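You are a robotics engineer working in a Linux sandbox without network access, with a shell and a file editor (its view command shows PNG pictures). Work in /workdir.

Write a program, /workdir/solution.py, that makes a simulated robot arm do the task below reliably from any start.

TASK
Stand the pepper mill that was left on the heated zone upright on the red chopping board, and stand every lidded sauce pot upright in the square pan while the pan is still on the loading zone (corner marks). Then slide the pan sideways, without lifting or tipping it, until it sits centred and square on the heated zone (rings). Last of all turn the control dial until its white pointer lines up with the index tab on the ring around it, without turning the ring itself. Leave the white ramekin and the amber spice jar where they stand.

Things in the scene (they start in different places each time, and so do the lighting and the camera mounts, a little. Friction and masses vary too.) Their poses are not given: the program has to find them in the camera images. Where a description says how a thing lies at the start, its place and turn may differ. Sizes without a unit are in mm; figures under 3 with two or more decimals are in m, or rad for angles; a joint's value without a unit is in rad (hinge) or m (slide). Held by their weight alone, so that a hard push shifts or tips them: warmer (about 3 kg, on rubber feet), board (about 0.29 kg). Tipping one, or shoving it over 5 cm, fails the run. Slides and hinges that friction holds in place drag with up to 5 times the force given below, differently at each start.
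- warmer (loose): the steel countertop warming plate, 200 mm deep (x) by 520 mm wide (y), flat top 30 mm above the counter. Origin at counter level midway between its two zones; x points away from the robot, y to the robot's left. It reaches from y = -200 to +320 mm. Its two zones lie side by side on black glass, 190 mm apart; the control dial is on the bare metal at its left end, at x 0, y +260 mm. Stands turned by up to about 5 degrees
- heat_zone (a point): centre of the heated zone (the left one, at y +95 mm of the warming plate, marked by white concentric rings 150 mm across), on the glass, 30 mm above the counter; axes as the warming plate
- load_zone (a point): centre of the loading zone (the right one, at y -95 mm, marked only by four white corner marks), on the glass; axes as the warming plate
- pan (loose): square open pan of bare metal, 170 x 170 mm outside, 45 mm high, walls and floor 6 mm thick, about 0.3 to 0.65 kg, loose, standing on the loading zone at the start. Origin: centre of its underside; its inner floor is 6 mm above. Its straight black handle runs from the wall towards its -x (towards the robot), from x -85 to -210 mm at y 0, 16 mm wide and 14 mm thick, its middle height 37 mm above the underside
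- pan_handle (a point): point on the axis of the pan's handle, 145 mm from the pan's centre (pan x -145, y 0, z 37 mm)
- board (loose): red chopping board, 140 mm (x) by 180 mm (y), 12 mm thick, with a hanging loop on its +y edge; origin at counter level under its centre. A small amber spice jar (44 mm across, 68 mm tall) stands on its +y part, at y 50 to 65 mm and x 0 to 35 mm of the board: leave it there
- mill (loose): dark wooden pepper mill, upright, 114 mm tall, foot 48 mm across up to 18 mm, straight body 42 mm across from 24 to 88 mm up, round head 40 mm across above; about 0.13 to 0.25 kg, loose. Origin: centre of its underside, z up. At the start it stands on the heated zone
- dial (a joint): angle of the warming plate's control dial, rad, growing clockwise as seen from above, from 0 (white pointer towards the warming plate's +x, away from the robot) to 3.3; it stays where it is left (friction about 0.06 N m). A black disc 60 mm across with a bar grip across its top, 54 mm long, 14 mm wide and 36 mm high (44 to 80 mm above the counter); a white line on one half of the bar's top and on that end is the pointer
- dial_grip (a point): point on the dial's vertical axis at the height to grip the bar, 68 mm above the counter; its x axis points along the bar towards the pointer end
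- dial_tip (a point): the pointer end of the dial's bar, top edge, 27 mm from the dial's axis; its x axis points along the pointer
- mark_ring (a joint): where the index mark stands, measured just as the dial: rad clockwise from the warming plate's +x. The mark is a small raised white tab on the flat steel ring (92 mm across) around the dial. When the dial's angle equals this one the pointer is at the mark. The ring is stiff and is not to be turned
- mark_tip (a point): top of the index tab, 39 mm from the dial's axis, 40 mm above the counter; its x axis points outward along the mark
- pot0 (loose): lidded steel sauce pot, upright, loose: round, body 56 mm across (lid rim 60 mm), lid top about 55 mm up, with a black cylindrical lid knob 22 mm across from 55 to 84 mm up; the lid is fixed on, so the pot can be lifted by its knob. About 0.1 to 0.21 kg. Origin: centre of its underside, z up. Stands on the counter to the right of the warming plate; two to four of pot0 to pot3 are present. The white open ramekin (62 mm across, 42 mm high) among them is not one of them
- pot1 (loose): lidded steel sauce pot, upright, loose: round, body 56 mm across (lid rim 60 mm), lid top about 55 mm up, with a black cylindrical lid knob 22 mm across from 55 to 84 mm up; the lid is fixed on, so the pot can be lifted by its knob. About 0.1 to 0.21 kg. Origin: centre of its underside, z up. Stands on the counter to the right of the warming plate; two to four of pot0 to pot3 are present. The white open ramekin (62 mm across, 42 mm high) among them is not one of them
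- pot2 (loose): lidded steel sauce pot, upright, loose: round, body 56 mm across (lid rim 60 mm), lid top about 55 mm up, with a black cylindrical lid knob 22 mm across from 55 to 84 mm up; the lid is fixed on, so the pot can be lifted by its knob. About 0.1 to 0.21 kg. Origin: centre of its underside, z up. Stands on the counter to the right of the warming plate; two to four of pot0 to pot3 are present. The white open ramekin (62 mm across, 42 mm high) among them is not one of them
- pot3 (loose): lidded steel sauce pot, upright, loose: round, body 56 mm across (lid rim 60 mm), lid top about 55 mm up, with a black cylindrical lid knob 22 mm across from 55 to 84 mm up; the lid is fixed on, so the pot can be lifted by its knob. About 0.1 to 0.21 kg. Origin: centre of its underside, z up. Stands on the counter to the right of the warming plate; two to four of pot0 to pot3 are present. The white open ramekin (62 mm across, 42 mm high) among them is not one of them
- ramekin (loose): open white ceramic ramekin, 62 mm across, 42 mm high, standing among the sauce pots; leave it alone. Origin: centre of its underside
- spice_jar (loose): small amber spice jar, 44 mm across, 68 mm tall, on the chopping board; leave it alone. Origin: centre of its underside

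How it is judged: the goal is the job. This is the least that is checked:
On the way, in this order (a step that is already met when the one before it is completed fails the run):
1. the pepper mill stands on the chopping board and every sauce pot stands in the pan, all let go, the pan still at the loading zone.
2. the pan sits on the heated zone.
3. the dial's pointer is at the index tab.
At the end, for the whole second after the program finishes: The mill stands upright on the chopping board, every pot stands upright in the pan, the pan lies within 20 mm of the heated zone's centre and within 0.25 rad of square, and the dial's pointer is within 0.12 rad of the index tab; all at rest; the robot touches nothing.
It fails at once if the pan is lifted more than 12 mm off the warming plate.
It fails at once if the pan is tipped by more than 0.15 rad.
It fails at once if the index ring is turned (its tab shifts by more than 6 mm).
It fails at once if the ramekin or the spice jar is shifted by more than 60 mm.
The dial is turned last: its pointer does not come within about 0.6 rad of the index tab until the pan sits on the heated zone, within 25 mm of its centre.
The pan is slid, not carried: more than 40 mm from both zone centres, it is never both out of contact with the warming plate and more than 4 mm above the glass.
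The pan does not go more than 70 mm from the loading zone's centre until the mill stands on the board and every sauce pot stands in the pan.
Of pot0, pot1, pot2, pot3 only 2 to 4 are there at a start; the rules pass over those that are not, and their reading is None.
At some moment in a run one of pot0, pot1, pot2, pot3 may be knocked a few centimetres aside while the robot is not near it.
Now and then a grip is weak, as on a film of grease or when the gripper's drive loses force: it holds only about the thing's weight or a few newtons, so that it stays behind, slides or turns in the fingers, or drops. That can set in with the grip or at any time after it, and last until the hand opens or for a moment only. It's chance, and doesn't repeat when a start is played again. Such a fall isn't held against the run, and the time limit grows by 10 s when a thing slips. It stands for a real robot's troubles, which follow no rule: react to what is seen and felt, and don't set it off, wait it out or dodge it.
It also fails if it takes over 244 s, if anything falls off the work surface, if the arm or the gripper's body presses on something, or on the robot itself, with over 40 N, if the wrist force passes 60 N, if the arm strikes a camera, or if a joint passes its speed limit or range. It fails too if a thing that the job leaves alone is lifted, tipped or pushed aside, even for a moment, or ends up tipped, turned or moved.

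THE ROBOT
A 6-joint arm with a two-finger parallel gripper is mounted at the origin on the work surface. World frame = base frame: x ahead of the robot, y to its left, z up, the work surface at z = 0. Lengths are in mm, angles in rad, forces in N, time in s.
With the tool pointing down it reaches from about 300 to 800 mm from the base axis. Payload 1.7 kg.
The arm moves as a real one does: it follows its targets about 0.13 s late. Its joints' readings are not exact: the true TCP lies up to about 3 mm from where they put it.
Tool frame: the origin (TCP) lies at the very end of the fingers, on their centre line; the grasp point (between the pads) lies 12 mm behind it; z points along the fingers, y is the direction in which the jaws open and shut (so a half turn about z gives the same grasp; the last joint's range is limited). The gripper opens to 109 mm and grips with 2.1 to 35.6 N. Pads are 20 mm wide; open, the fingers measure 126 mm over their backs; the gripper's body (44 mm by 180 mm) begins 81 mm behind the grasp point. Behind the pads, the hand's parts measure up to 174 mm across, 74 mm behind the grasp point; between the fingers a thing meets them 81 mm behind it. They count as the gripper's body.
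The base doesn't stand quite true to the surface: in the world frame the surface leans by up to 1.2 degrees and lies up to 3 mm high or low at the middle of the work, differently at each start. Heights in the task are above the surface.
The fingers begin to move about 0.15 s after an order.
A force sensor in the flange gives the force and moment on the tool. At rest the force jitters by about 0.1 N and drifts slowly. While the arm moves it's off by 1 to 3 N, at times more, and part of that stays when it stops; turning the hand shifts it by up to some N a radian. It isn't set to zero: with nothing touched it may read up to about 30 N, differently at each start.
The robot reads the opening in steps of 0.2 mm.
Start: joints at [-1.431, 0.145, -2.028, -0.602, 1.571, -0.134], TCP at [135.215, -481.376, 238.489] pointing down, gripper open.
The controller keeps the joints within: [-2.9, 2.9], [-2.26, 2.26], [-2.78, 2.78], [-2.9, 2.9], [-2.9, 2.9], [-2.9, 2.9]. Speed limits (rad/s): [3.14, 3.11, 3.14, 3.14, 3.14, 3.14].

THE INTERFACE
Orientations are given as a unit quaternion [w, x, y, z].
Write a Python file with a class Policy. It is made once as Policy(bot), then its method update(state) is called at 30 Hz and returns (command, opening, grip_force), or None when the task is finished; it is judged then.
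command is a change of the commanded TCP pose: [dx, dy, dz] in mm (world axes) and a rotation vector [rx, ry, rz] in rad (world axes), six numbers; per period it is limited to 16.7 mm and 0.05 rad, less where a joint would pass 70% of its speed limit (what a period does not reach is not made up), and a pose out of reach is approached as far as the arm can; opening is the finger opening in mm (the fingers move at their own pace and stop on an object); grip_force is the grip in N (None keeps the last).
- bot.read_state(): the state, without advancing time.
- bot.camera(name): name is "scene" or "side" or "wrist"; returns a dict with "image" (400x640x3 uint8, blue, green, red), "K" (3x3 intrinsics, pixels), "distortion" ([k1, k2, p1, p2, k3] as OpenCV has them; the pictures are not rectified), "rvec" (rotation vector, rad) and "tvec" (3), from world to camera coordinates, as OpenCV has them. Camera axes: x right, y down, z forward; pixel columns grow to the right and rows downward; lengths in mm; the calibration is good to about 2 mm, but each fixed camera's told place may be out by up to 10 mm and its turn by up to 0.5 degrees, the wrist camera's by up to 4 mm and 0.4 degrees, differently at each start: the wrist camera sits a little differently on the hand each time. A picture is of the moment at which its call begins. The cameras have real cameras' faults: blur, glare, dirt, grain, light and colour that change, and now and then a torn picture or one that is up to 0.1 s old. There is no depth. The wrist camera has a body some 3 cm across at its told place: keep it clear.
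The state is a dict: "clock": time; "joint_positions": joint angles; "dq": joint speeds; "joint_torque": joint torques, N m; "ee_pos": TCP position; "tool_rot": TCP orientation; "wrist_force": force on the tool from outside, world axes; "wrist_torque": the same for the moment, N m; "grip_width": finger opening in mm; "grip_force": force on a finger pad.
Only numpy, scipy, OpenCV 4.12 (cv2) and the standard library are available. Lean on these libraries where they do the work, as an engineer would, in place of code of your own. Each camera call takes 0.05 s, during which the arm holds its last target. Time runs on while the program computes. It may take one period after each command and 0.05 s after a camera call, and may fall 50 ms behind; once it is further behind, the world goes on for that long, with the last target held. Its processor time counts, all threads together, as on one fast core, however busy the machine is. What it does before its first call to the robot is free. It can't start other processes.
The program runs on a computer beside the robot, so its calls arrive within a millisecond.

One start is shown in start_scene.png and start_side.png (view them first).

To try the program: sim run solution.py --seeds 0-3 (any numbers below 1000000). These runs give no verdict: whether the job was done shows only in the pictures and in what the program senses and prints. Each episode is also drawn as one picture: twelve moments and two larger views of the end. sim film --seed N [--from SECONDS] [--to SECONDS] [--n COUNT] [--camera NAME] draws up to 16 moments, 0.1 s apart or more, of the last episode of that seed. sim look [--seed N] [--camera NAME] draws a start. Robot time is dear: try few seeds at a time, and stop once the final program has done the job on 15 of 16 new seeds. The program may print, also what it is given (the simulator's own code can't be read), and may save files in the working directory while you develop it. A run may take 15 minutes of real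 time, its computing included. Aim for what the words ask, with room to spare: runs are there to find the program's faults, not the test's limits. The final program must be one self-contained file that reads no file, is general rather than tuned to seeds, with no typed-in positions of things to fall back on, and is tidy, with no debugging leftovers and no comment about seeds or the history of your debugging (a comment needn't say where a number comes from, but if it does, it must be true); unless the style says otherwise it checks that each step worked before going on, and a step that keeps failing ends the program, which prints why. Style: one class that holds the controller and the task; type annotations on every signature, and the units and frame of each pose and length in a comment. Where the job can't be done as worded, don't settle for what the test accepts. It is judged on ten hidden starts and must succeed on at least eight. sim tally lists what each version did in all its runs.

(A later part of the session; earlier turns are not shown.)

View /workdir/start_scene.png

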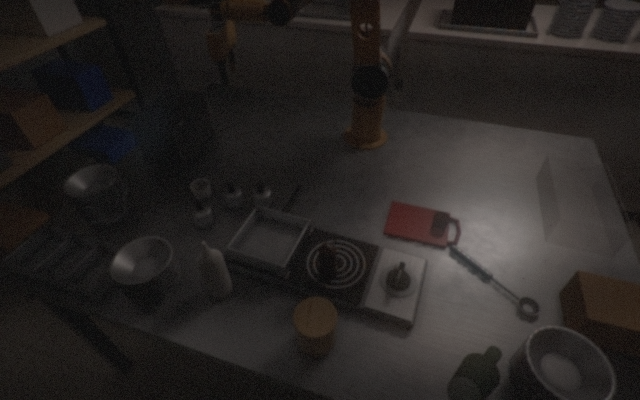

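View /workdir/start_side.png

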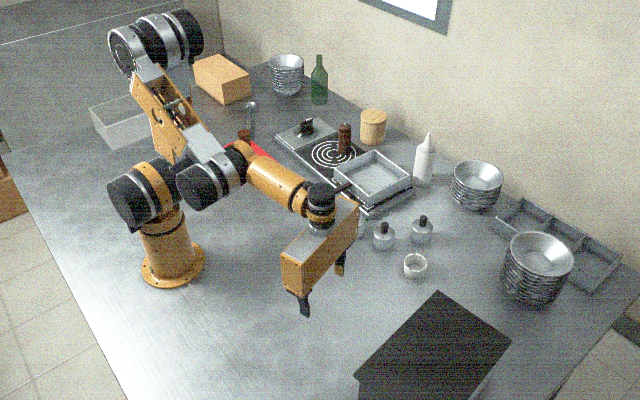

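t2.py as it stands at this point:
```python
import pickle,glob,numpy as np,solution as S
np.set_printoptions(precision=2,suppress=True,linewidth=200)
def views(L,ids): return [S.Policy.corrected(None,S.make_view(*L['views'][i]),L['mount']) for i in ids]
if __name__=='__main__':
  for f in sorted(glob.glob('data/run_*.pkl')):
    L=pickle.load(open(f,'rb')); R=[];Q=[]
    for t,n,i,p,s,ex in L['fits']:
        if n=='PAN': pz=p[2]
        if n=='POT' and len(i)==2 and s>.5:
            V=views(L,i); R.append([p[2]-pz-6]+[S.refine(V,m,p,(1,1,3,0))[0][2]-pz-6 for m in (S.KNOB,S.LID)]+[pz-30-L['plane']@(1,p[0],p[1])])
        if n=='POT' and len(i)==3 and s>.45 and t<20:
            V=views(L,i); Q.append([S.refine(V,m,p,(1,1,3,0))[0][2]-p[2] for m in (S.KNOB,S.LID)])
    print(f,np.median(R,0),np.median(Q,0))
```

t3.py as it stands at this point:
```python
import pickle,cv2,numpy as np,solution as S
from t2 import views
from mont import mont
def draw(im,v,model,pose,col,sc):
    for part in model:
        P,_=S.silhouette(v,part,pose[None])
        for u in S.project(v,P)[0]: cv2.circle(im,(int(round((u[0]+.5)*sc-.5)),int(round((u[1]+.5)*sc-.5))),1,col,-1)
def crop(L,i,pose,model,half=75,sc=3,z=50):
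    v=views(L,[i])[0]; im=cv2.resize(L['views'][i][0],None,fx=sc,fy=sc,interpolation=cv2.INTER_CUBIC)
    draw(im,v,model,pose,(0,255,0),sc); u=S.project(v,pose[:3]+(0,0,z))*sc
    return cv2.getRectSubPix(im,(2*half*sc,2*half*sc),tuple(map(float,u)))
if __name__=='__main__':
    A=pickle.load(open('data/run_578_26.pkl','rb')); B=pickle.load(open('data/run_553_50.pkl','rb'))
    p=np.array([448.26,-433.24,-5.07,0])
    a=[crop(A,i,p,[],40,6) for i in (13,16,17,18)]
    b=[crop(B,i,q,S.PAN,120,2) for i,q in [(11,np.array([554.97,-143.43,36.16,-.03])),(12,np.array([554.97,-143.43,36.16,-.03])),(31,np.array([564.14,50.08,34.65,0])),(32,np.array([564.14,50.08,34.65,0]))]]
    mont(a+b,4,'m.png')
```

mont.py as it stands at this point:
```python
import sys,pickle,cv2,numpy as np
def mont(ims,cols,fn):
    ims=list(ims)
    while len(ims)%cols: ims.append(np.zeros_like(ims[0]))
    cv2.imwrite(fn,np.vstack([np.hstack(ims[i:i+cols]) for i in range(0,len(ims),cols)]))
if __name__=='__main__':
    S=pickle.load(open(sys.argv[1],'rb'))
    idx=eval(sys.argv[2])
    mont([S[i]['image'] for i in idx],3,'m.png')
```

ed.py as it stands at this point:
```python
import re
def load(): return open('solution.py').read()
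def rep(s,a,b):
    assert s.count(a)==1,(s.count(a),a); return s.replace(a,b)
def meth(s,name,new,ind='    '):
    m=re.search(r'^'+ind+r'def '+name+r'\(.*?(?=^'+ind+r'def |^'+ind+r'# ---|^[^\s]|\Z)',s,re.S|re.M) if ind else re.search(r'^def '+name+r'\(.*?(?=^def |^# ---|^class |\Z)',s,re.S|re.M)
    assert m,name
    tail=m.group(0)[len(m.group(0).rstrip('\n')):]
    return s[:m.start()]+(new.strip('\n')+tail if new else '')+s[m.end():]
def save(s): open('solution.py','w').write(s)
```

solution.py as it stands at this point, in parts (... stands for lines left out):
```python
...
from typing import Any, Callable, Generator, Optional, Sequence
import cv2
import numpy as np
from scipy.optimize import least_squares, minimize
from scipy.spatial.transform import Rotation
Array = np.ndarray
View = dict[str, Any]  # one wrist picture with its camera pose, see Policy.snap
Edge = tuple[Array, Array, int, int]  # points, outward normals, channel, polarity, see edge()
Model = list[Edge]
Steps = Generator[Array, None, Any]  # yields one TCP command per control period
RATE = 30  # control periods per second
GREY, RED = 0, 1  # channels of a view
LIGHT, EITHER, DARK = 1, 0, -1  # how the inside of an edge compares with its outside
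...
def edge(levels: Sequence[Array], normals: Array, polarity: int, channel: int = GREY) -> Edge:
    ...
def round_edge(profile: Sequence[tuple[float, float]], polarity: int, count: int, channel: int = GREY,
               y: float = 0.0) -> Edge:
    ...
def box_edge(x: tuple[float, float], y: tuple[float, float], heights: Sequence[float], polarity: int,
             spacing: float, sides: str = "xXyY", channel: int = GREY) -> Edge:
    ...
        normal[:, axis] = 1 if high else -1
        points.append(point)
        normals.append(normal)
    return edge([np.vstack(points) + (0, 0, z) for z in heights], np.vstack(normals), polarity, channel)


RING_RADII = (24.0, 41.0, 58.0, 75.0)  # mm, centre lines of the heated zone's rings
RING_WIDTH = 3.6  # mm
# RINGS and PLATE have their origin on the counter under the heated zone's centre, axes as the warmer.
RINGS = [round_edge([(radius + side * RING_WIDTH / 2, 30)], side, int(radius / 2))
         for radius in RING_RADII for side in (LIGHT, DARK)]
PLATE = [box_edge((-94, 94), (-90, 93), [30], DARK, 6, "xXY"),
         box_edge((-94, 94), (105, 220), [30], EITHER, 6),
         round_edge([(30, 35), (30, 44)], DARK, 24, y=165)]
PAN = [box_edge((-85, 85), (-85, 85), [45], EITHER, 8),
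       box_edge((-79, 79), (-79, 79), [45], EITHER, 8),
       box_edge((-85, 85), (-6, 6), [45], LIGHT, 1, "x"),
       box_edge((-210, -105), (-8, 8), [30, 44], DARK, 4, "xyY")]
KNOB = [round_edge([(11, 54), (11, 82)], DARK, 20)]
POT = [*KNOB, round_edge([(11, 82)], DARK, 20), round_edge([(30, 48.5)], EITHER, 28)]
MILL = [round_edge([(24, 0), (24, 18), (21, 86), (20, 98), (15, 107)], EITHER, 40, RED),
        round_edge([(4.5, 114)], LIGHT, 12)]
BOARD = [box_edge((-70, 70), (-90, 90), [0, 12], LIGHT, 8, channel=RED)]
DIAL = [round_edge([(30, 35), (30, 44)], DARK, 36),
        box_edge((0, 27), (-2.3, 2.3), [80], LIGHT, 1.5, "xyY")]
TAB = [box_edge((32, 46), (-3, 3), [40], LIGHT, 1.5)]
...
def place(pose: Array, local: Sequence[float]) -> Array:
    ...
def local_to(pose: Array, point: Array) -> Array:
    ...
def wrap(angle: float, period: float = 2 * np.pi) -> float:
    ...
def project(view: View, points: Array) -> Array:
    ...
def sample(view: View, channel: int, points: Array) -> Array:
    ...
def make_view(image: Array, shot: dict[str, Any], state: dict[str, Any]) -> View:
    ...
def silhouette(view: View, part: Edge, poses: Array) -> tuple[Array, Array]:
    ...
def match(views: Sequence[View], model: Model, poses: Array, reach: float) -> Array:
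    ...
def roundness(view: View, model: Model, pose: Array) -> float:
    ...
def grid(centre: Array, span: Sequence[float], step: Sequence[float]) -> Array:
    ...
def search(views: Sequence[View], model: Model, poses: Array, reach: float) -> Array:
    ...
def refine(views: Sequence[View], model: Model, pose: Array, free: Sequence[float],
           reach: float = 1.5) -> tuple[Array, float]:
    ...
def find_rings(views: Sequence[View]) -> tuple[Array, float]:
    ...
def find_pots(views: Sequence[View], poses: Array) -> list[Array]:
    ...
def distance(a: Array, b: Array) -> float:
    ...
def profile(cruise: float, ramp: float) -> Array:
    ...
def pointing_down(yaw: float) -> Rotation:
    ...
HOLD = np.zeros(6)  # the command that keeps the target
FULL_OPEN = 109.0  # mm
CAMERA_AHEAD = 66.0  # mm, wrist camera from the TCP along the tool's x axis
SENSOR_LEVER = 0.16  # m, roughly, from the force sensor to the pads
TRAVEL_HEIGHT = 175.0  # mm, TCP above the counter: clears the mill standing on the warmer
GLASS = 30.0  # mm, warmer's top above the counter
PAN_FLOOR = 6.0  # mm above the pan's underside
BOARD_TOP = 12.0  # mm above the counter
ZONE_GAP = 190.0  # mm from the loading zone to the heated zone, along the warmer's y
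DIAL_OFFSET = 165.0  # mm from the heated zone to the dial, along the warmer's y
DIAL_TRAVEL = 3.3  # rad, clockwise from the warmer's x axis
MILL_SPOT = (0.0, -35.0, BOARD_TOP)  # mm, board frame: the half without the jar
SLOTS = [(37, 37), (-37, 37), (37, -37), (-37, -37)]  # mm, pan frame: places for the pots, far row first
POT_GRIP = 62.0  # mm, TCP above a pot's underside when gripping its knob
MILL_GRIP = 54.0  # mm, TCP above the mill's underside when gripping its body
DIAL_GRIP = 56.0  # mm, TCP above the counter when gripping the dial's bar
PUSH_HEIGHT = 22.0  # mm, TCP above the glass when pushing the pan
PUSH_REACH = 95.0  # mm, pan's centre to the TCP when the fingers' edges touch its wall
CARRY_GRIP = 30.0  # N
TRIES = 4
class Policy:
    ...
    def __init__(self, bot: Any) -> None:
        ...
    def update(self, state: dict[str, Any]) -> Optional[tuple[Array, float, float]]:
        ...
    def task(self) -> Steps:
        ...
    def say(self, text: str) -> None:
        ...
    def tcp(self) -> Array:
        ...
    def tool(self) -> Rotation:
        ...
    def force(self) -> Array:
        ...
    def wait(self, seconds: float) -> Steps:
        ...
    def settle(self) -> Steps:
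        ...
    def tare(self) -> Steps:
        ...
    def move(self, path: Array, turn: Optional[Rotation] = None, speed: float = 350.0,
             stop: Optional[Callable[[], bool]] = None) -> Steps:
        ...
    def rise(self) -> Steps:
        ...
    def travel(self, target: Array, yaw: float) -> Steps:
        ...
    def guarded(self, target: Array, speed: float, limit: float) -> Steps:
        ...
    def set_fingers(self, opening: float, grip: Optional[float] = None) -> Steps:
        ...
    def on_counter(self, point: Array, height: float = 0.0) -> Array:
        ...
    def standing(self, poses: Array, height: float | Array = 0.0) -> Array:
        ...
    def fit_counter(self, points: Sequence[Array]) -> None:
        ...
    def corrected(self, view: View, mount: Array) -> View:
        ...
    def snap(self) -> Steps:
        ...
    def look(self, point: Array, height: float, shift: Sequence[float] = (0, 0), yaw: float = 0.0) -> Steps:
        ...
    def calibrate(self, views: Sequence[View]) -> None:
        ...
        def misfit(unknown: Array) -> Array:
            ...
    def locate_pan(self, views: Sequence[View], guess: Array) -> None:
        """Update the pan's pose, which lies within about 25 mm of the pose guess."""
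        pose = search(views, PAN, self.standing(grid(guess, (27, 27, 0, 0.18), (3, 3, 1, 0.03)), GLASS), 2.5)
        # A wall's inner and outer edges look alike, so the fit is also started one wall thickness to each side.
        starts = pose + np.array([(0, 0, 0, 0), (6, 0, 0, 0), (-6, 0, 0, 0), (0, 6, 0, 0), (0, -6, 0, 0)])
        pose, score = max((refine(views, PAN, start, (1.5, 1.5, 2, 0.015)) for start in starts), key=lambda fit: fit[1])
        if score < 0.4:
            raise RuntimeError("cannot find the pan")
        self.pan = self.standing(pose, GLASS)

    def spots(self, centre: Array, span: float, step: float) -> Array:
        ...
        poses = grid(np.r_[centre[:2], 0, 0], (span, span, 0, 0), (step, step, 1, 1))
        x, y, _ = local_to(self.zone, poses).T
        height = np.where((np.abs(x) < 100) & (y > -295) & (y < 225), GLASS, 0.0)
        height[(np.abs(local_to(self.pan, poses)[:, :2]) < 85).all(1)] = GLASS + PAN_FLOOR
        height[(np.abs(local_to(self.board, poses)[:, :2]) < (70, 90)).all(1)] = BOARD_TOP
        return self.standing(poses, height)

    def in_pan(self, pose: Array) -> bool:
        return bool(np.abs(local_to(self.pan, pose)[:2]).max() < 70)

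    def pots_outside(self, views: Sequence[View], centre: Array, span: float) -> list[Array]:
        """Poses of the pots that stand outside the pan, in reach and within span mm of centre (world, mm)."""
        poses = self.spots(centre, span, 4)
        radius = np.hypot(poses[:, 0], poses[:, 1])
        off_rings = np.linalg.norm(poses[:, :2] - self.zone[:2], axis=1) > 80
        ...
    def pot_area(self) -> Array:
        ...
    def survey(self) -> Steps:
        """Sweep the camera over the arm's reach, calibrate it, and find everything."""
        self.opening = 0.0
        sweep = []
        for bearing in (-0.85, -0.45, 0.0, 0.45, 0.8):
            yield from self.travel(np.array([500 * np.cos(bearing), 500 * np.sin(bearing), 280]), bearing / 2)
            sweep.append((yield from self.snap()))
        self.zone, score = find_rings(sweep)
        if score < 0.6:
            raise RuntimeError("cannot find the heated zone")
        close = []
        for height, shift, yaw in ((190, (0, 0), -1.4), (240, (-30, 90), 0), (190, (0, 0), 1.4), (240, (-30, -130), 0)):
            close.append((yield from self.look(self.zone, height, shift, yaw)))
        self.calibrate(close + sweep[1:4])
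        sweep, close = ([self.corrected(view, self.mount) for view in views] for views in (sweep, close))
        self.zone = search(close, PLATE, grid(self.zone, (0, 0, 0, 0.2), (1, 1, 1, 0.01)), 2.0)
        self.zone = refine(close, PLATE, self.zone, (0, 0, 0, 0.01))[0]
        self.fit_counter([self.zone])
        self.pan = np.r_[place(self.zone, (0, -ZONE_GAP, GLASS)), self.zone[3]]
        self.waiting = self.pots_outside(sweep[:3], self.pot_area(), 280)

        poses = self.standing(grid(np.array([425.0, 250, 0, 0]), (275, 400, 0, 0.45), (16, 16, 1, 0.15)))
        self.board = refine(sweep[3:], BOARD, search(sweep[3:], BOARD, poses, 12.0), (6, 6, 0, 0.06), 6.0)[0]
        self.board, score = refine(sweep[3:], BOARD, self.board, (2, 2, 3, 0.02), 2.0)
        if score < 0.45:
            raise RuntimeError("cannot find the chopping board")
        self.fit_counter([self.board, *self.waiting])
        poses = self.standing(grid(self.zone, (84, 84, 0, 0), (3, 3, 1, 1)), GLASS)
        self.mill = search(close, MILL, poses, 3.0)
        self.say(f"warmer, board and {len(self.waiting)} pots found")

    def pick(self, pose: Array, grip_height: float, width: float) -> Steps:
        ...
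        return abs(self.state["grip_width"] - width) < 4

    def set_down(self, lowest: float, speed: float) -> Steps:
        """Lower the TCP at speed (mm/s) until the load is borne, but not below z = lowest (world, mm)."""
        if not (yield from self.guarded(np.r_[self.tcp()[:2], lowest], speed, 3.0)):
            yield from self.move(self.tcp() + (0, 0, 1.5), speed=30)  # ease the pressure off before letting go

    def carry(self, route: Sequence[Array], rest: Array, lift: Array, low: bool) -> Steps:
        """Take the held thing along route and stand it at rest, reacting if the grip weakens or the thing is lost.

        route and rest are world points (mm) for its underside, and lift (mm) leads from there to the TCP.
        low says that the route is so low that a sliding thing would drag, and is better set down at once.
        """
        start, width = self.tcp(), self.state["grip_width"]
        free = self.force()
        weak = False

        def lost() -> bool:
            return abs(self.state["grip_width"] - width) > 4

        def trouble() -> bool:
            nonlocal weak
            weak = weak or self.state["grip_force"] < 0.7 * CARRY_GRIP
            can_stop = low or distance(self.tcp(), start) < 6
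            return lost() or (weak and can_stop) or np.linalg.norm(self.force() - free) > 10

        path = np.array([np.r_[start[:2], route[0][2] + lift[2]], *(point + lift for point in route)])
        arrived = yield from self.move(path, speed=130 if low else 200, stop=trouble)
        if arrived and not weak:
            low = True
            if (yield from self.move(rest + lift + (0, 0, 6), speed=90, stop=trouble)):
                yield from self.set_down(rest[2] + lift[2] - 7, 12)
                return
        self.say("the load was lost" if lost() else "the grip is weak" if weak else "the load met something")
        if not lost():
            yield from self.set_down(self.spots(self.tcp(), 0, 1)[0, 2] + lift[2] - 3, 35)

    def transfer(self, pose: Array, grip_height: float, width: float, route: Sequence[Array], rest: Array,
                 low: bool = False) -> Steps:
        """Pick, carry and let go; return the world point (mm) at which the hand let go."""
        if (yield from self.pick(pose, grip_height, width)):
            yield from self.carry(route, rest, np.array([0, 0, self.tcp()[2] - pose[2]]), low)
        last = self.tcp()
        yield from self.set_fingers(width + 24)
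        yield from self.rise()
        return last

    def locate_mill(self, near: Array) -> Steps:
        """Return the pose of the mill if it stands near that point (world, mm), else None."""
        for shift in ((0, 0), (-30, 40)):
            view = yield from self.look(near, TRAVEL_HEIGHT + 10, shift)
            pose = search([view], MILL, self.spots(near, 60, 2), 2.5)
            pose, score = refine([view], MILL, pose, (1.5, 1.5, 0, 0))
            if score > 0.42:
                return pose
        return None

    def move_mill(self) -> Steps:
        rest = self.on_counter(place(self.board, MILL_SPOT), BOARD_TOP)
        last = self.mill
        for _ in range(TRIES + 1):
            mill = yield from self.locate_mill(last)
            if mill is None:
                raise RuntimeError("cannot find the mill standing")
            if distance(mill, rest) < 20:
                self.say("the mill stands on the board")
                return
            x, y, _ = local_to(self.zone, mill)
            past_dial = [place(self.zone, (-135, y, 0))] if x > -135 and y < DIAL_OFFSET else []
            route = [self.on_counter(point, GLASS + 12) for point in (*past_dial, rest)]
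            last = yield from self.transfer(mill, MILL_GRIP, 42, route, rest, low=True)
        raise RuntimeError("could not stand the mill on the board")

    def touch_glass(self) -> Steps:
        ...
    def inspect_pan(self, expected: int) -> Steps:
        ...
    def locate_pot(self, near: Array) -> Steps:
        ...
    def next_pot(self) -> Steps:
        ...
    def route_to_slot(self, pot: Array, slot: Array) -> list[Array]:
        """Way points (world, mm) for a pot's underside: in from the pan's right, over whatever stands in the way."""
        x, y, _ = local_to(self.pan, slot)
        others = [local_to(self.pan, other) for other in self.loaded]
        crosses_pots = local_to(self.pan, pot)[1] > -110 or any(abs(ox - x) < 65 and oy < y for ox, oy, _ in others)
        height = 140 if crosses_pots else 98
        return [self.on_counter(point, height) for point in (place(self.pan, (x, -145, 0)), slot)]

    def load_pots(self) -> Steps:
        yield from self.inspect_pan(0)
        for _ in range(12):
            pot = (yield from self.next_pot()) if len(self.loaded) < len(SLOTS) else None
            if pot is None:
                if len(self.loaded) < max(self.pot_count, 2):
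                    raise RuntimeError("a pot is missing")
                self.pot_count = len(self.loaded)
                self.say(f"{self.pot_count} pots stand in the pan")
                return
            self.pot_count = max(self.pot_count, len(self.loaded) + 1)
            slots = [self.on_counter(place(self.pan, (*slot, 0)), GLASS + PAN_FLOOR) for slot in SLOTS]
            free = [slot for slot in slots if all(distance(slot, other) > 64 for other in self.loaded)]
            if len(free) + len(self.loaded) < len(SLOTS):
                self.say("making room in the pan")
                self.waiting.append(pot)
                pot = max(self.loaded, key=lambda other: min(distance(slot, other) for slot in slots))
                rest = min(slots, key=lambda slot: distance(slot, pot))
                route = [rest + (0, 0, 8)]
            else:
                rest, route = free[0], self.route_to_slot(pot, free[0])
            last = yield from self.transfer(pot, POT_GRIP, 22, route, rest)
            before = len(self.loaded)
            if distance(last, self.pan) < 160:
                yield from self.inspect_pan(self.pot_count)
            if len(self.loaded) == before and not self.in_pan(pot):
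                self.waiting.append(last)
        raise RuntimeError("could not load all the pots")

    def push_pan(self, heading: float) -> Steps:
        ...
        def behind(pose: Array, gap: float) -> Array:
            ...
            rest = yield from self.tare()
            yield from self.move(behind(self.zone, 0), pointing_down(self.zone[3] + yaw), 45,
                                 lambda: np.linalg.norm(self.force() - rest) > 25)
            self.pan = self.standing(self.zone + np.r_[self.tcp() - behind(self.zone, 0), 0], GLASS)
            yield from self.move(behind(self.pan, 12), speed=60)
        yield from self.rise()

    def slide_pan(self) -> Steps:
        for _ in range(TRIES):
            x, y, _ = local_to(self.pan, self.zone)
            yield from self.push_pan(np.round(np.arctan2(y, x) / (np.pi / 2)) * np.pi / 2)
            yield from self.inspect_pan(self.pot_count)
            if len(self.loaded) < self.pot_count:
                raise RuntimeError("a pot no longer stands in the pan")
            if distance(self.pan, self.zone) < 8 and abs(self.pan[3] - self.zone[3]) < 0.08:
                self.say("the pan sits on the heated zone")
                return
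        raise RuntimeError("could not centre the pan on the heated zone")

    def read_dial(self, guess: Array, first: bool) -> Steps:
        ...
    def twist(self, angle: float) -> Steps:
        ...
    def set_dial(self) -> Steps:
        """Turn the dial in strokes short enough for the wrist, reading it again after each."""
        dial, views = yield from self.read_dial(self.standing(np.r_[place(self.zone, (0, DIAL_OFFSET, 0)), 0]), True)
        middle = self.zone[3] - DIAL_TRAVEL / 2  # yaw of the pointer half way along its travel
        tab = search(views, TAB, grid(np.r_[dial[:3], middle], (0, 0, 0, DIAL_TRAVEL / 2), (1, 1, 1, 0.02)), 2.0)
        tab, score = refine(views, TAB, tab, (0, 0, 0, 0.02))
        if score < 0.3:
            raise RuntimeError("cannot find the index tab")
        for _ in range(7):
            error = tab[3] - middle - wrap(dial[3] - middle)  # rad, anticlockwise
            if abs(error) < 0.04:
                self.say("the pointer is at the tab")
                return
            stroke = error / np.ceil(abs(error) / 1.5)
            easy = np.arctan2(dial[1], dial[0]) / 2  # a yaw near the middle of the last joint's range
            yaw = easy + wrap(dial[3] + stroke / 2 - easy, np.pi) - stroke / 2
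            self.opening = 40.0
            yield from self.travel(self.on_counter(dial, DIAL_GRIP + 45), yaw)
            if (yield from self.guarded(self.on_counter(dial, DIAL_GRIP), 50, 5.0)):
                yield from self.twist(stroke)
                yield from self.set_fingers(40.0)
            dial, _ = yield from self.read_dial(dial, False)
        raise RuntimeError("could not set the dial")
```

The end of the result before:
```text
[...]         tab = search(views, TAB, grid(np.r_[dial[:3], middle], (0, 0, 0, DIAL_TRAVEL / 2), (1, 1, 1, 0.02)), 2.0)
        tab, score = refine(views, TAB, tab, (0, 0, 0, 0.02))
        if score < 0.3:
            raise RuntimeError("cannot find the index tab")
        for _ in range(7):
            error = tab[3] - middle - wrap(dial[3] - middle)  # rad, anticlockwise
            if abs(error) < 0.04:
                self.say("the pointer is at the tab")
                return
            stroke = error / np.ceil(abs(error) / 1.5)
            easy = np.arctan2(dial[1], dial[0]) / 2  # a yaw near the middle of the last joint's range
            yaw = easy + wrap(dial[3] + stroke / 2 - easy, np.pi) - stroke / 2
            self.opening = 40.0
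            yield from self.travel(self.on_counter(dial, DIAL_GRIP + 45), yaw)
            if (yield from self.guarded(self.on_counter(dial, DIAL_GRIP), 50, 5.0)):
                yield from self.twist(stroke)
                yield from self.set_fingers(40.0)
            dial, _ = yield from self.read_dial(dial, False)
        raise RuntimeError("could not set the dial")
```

```bash
cd /workdir; cat > t5.py <<'E'
import pickle,glob,cv2,numpy as np,solution as S
from t2 import views
from t3 import crop
from mont import mont
ims=[]
for f in sorted(glob.glob('data/run_*.pkl')):
    L=pickle.load(open(f,'rb')); P=object.__new__(S.Policy); P.zone,P.pan,P.board,P.plane=L['zone'],L['pan']+(0,-190,0,0),L['board'],L['plane']
    M=[x for x in L['fits'] if x[1]=='MILL']
    out=[(round(s,2),round(S.roundness(views(L,i)[0],S.MILL,p),2)) for t,n,i,p,s,e in M]
    # best false match: the cleared zone, seen while inspecting the pan
    V=views(L,[M[-1][2][0]+1]); q=S.search(V,S.MILL,P.spots(L['zone'],60,2),2.5); q,s=S.refine(V,S.MILL,q,(1.5,1.5,0,0))
    print(f,np.array(out).tolist(),'false',round(s,2),round(S.roundness(V[0],S.MILL,q),2))
    if '558_0' in f: ims.append(cv2.resize(crop(L,M[0][2][0],M[0][3],S.MILL,50,4),(400,400)))
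L=pickle.load(open('data/run_588_155.pkl','rb'))
cv2.imwrite('m.png',np.hstack([L['views'][0][0],L['views'][1][0]]+ims))
E
python3 t5.py
```

View /workdir/m.png

```text
data/run_553_50.pkl [[0.68, 0.92], [0.67, 0.92], [0.83, 0.96]] false 0.3 0.08
data/run_558_0.pkl [[0.45, 0.84], [0.77, 0.92]] false 0.22 -0.03
data/run_578_26.pkl [[0.75, 0.94], [0.81, 0.98]] false 0.33 0.03
data/run_588_155.pkl [[0.68, 0.91], [0.67, 0.92], [0.81, 0.95]] false 0.29 0.07
data/run_588_53.pkl [[0.71, 0.92], [0.82, 0.97]] false 0.24 -0.01
data/run_590_36.pkl [[0.73, 0.94], [0.81, 0.97]] false 0.28 -0.01
data/run_596_72.pkl [[0.72, 0.9], [0.83, 0.95]] false 0.28 0.02
data/run_604_-13.pkl [[0.73, 0.96], [0.82, 0.97]] false 0.21 0.01
data/run_630_125.pkl [[0.71, 0.8], [0.82, 0.88]] false 0.22 -0.06
data/run_638_3.pkl [[0.68, 0.88], [0.65, 0.9], [0.81, 0.94]] false 0.27 0.01
data/run_660_15.pkl [[0.67, 0.95], [0.84, 0.95]] false 0.29 0.29
```

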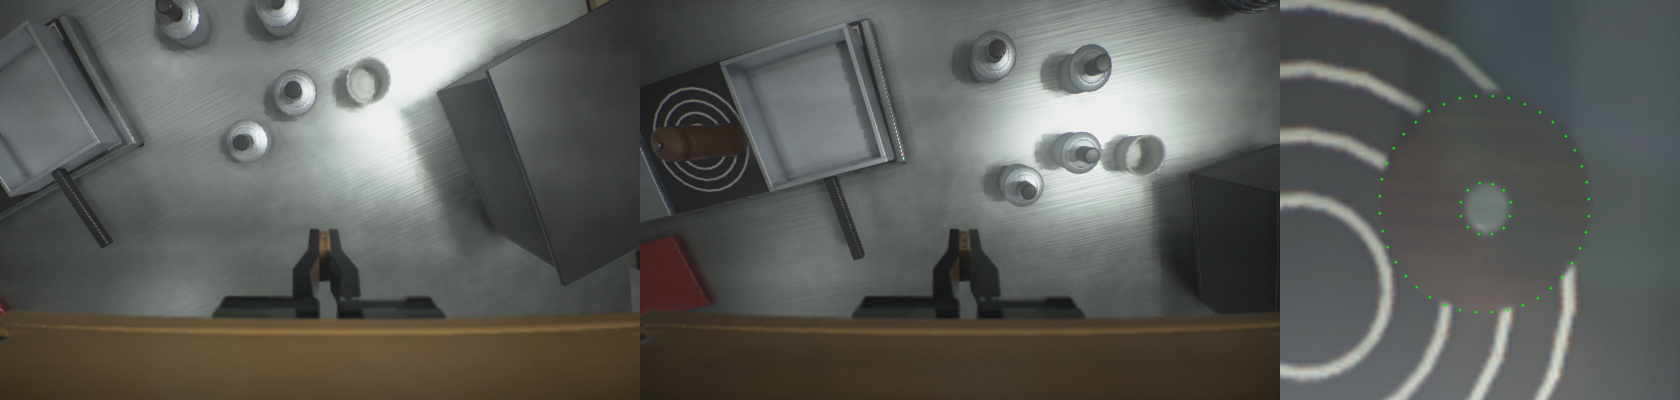

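```bash
cd /workdir; python3 - <<'E'
import pickle,cv2,numpy as np,glob
from t2 import views
L=pickle.load(open('data/run_588_155.pkl','rb')); v=views(L,[0])[0]
def hit(u,z):
    r=v['axes']@np.r_[cv2.undistortPoints(np.array([[u]],float),v['K'],v['distortion']).ravel(),1]; return v['eye']+r*(z-v['eye'][2])/r[2]
print('foot',hit((439,92),0),hit((493,231),0))
for z in (100,130,160,190): print(z,hit((488,70),z),hit((564,284),z))
for f in glob.glob('data/run_*'):
    S=np.array(pickle.load(open(f,'rb'))['st']); m=(S[:,3]<90); k=S[m][S[m][:,2].argmin()]; print(k[1:4].round(),end=' ')
E
```

```text
foot [ 370.2  -589.95    0.  ] [ 121.47 -607.26    0.  ]
100 [ 375.48 -608.87  100.  ] [  60.75 -637.75  100.  ]
130 [ 376.95 -590.71  130.  ] [  89.82 -617.06  130.  ]
160 [ 378.41 -572.55  160.  ] [ 118.89 -596.36  160.  ]
190 [ 379.88 -554.39  190.  ] [ 147.95 -575.67  190.  ]
[ 505. -425.   68.] [ 541. -468.   68.] [ 563. -393.   64.] [ 406. -374.   69.] [ 388. -418.   88.] [ 407. -393.   67.] [ 446. -417.   56.] [ 557. -416.   62.] [ 454. -459.   71.] [ 419. -511.   59.] [ 504. -434.   58.]
```

```bash
cd /workdir; python3 - <<'E'
from ed import *
s=load()
s=rep(s,"""            pose, score = refine([view], MILL, pose, (1.5, 1.5, 0, 0))
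            if score > 0.42:
""","""            pose = refine([view], MILL, pose, (1.5, 1.5, 0, 0))[0]
            if roundness(view, MILL, pose) > 0.55:
""")
s=rep(s,"for shift in ((0, 0), (-30, 40)):","for shift in ((0, 0), (-30, 40), (20, -40)):")
s=meth(s,'carry','''
    def carry(self, route: Sequence[Array], rest: Array, lift: Array, low: bool) -> Steps:
        """Take the held thing along route and stand it at rest, reacting if the grip weakens or the way is blocked.

        route and rest are world points (mm) for its underside, and lift (mm) leads from there to the TCP.
        low says that the route is so low that a sliding thing would drag, and is better set down on the way.
        """
        start, width, free = self.tcp(), self.state["grip_width"], self.force()
        weak = blocked = False

        def lost() -> bool:
            return abs(self.state["grip_width"] - width) > 4

        def trouble() -> bool:
            nonlocal weak, blocked
            weak = weak or self.state["grip_force"] < 0.7 * CARRY_GRIP
            blocked = np.linalg.norm(self.force() - free) > 9
            return lost() or blocked or (weak and (over_an_end() or (low and over_level_ground())))

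        def over_an_end() -> bool:
            return min(distance(self.tcp(), start), distance(self.tcp(), rest)) < 4

        def over_level_ground() -> bool:
            return np.ptp(self.spots(self.tcp(), 48, 48)[:, 2]) < 6

        path = np.array([np.r_[start[:2], route[0][2] + lift[2]], *(point + lift for point in route)])
        if (yield from self.move(path, speed=130 if low else 200, stop=trouble)):
            if (yield from self.move(rest + lift + (0, 0, 6), speed=70, stop=trouble)):
                yield from self.set_down(rest[2] + lift[2] - 7, 12)
                return
        if lost():
            self.say("the load was dropped")
            return
        if blocked:
            self.say("the way is blocked: taking the load back")
            clear = max(path[0, 2], self.tcp()[2]) + 30
            back = [np.r_[self.tcp()[:2], clear], np.r_[start[:2], clear], start + (0, 0, 25)]
            yield from self.move(np.array(back), speed=130, stop=lost)
        else:
            self.say("the grip is weak: setting the load down")
            if not low and not over_an_end():
                end = min(start, rest, key=lambda point: distance(point, self.tcp()))
                yield from self.move(np.r_[end[:2], self.tcp()[2]], speed=60, stop=lost)
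        if not lost():
            yield from self.set_down(self.spots(self.tcp(), 0, 1)[0, 2] + lift[2] - 5, 30)
''')
s=rep(s,"""            if distance(last, self.pan) < 160:
                yield from self.inspect_pan(self.pot_count)
            if len(self.loaded) == before and not self.in_pan(pot):""","""            yield from self.inspect_pan(before + self.in_pan(last) - self.in_pan(pot))
            if len(self.loaded) <= before and not self.in_pan(pot):""")
s=rep(s,"""        self.waiting = self.pots_outside(sweep[:3], self.pot_area(), 280)

""","""        self.waiting = self.pots_outside(sweep[:3], self.pot_area(), 280)
        self.pot_count = sum(max(roundness(view, POT, pot) for view in sweep[:3]) > 0.7 for pot in self.waiting)

        # The board is looked for all over the middle and left of the arm's reach.
""")
s=rep(s,"""                if len(self.loaded) < max(self.pot_count, 2):
                    raise RuntimeError("a pot is missing")
""","""                if len(self.loaded) < self.pot_count:
                    yield from self.inspect_pan(self.pot_count)
                if len(self.loaded) < max(self.pot_count, 2):
                    raise RuntimeError("a pot is missing or has fallen over")
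""")
s=rep(s,"if abs(error) < 0.04:","if abs(error) < 0.045:")
s=rep(s,"""        pose, score = max((refine(views, PAN, start, (1.5, 1.5, 2, 0.015)) for start in starts), key=lambda fit: fit[1])
""","""        fits = [refine(views, PAN, start, (1.5, 1.5, 2, 0.015)) for start in starts]
        pose, score = max(fits, key=lambda fit: fit[1])
""")
s=rep(s,"""        for height, shift, yaw in ((190, (0, 0), -1.4), (240, (-30, 90), 0), (190, (0, 0), 1.4), (240, (-30, -130), 0)):
""","""        for height, shift, yaw in ((190, (0, 0), -1.4), (240, (-30, 90), 0),
                                   (190, (0, 0), 1.4), (240, (-30, -130), 0)):
""")
s=rep(s,'''    def in_pan(self, pose: Array) -> bool:
''','''    def in_pan(self, pose: Array) -> bool:
        """Whether a point or pose (world, mm) lies over the pan's floor."""
''')
s=rep(s,'''    def move_mill(self) -> Steps:
''','''    def move_mill(self) -> Steps:
        """Stand the mill on the free half of the board, and see that it stands there."""
''')
s=rep(s,'''    def load_pots(self) -> Steps:
''','''    def load_pots(self) -> Steps:
        """Stand the pots in the pan's slots one by one, until a fresh search finds none outside it."""
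''')
s=rep(s,'''    def slide_pan(self) -> Steps:
''','''    def slide_pan(self) -> Steps:
        """Push the pan until it is seen centred and square on the heated zone, with all its pots standing."""
''')
s=rep(s,"places for the pots, far row first","places for the pots, left ones first")
s=rep(s,"WRIST" if False else "RING_WIDTH = 3.6  # mm\n","RING_WIDTH = 3.6  # mm\n")
save(s)
E
cat > droptail.py <<'E'

_D=Policy
class Policy(_D):
    """dev only: opens the fingers for a moment in chosen carries"""
    n=0; t0=None; until=-1
    def carry(s,route,rest,lift,low):
        s.n+=1; s.plan=PLAN.get(s.n); s.c0=s.tcp(); s.rest=rest
        yield from _D.carry(s,route,rest,lift,low)
        s.plan=None
    plan=None
    def update(s,st):
        r=_D.update(s,st)
        if s.plan and s.plan(s): s.plan=None; s.until=st['clock']+0.2; print('  forced drop at',round(st['clock'],1),local_to(s.zone,s.tcp()))
        if r and st['clock']<s.until: r=(r[0],st['grip_width']+3,r[2])
        return r
PLAN={1:lambda s:local_to(s.zone,s.tcp())[0]<-130 and local_to(s.zone,s.tcp())[1]>60,
      3:lambda s:distance(s.tcp(),s.c0)>15,
      4:lambda s:distance(s.tcp(),s.rest)<75}
E
cat solution.py devtail.py droptail.py > drop.py; sim run drop.py --seeds 13-14
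```

```text
seed 13: ran (149.28 s, 3.22 s of it while the program computed)
  peaks (forces smoothed over 0.04 s; joint_speed as a share of its limit): {'wrist_N': 18.23, 'joint_speed': 0.5}
  printed:
      16.4 s  warmer, board and 2 pots found
      forced drop at 24.6 [-169.16   61.94   95.12]
      25.2 s  the load was dropped
      34.0 s  the grip is weak: setting the load down
      forced drop at 44.5 [-181.24   98.34   95.47]
      45.0 s  the load was dropped
      forced drop at 55.0 [-210.35  199.47   95.37]
      55.8 s  the grip is weak: setting the load down
      59.8 s  the mill stands on the board
      86.5 s  a pot is not where it was
     105.9 s  2 pots stand in the pan
     122.2 s  the pan sits on the heated zone
     148.0 s  the pointer is at the tab
     148.0 s  done
    tip 0.5 slots [[36.0, 37.0], [-37.0, 38.0]]
    mount [-3.73 -1.33 -0.32 -0.79 -2.32 -6.13] plane [-0.54  1.68  1.66] pan [-0.49  0.5  29.49] 0.007
    log 604 -13
seed 14: ran (95.14 s, 4.09 s of it while the program computed)
  peaks (forces smoothed over 0.04 s; joint_speed as a share of its limit): {'wrist_N': 16.48, 'joint_speed': 0.46}
  printed:
      15.7 s  warmer, board and 2 pots found
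      forced drop at 24.9 [-143.2    60.29   92.09]
      25.5 s  the load was dropped
      41.9 s  the mill stands on the board
      forced drop at 57.7 [-205.3  -310.83  165.74]
      58.6 s  the load was dropped
      67.4 s  a pot is not where it was
      forced drop at 76.3 [  33.53 -224.25  160.41]
      77.1 s  the load was dropped
      92.9 s  giving up: a pot is missing or has fallen over
    tip 2.0 slots [[28.0, 28.0]]
    mount [-3.03 -3.3  -0.5  -0.49  2.17 -4.45] plane [-9.35 16.85 -9.01] pan [  -0.99 -190.58   31.24] -0.057
    log 660 15
seed 13 drawn, picture: /workdir/pics/film_33_13.png
seed 14 drawn, picture: /workdir/pics/film_33_14.png
2 run
```

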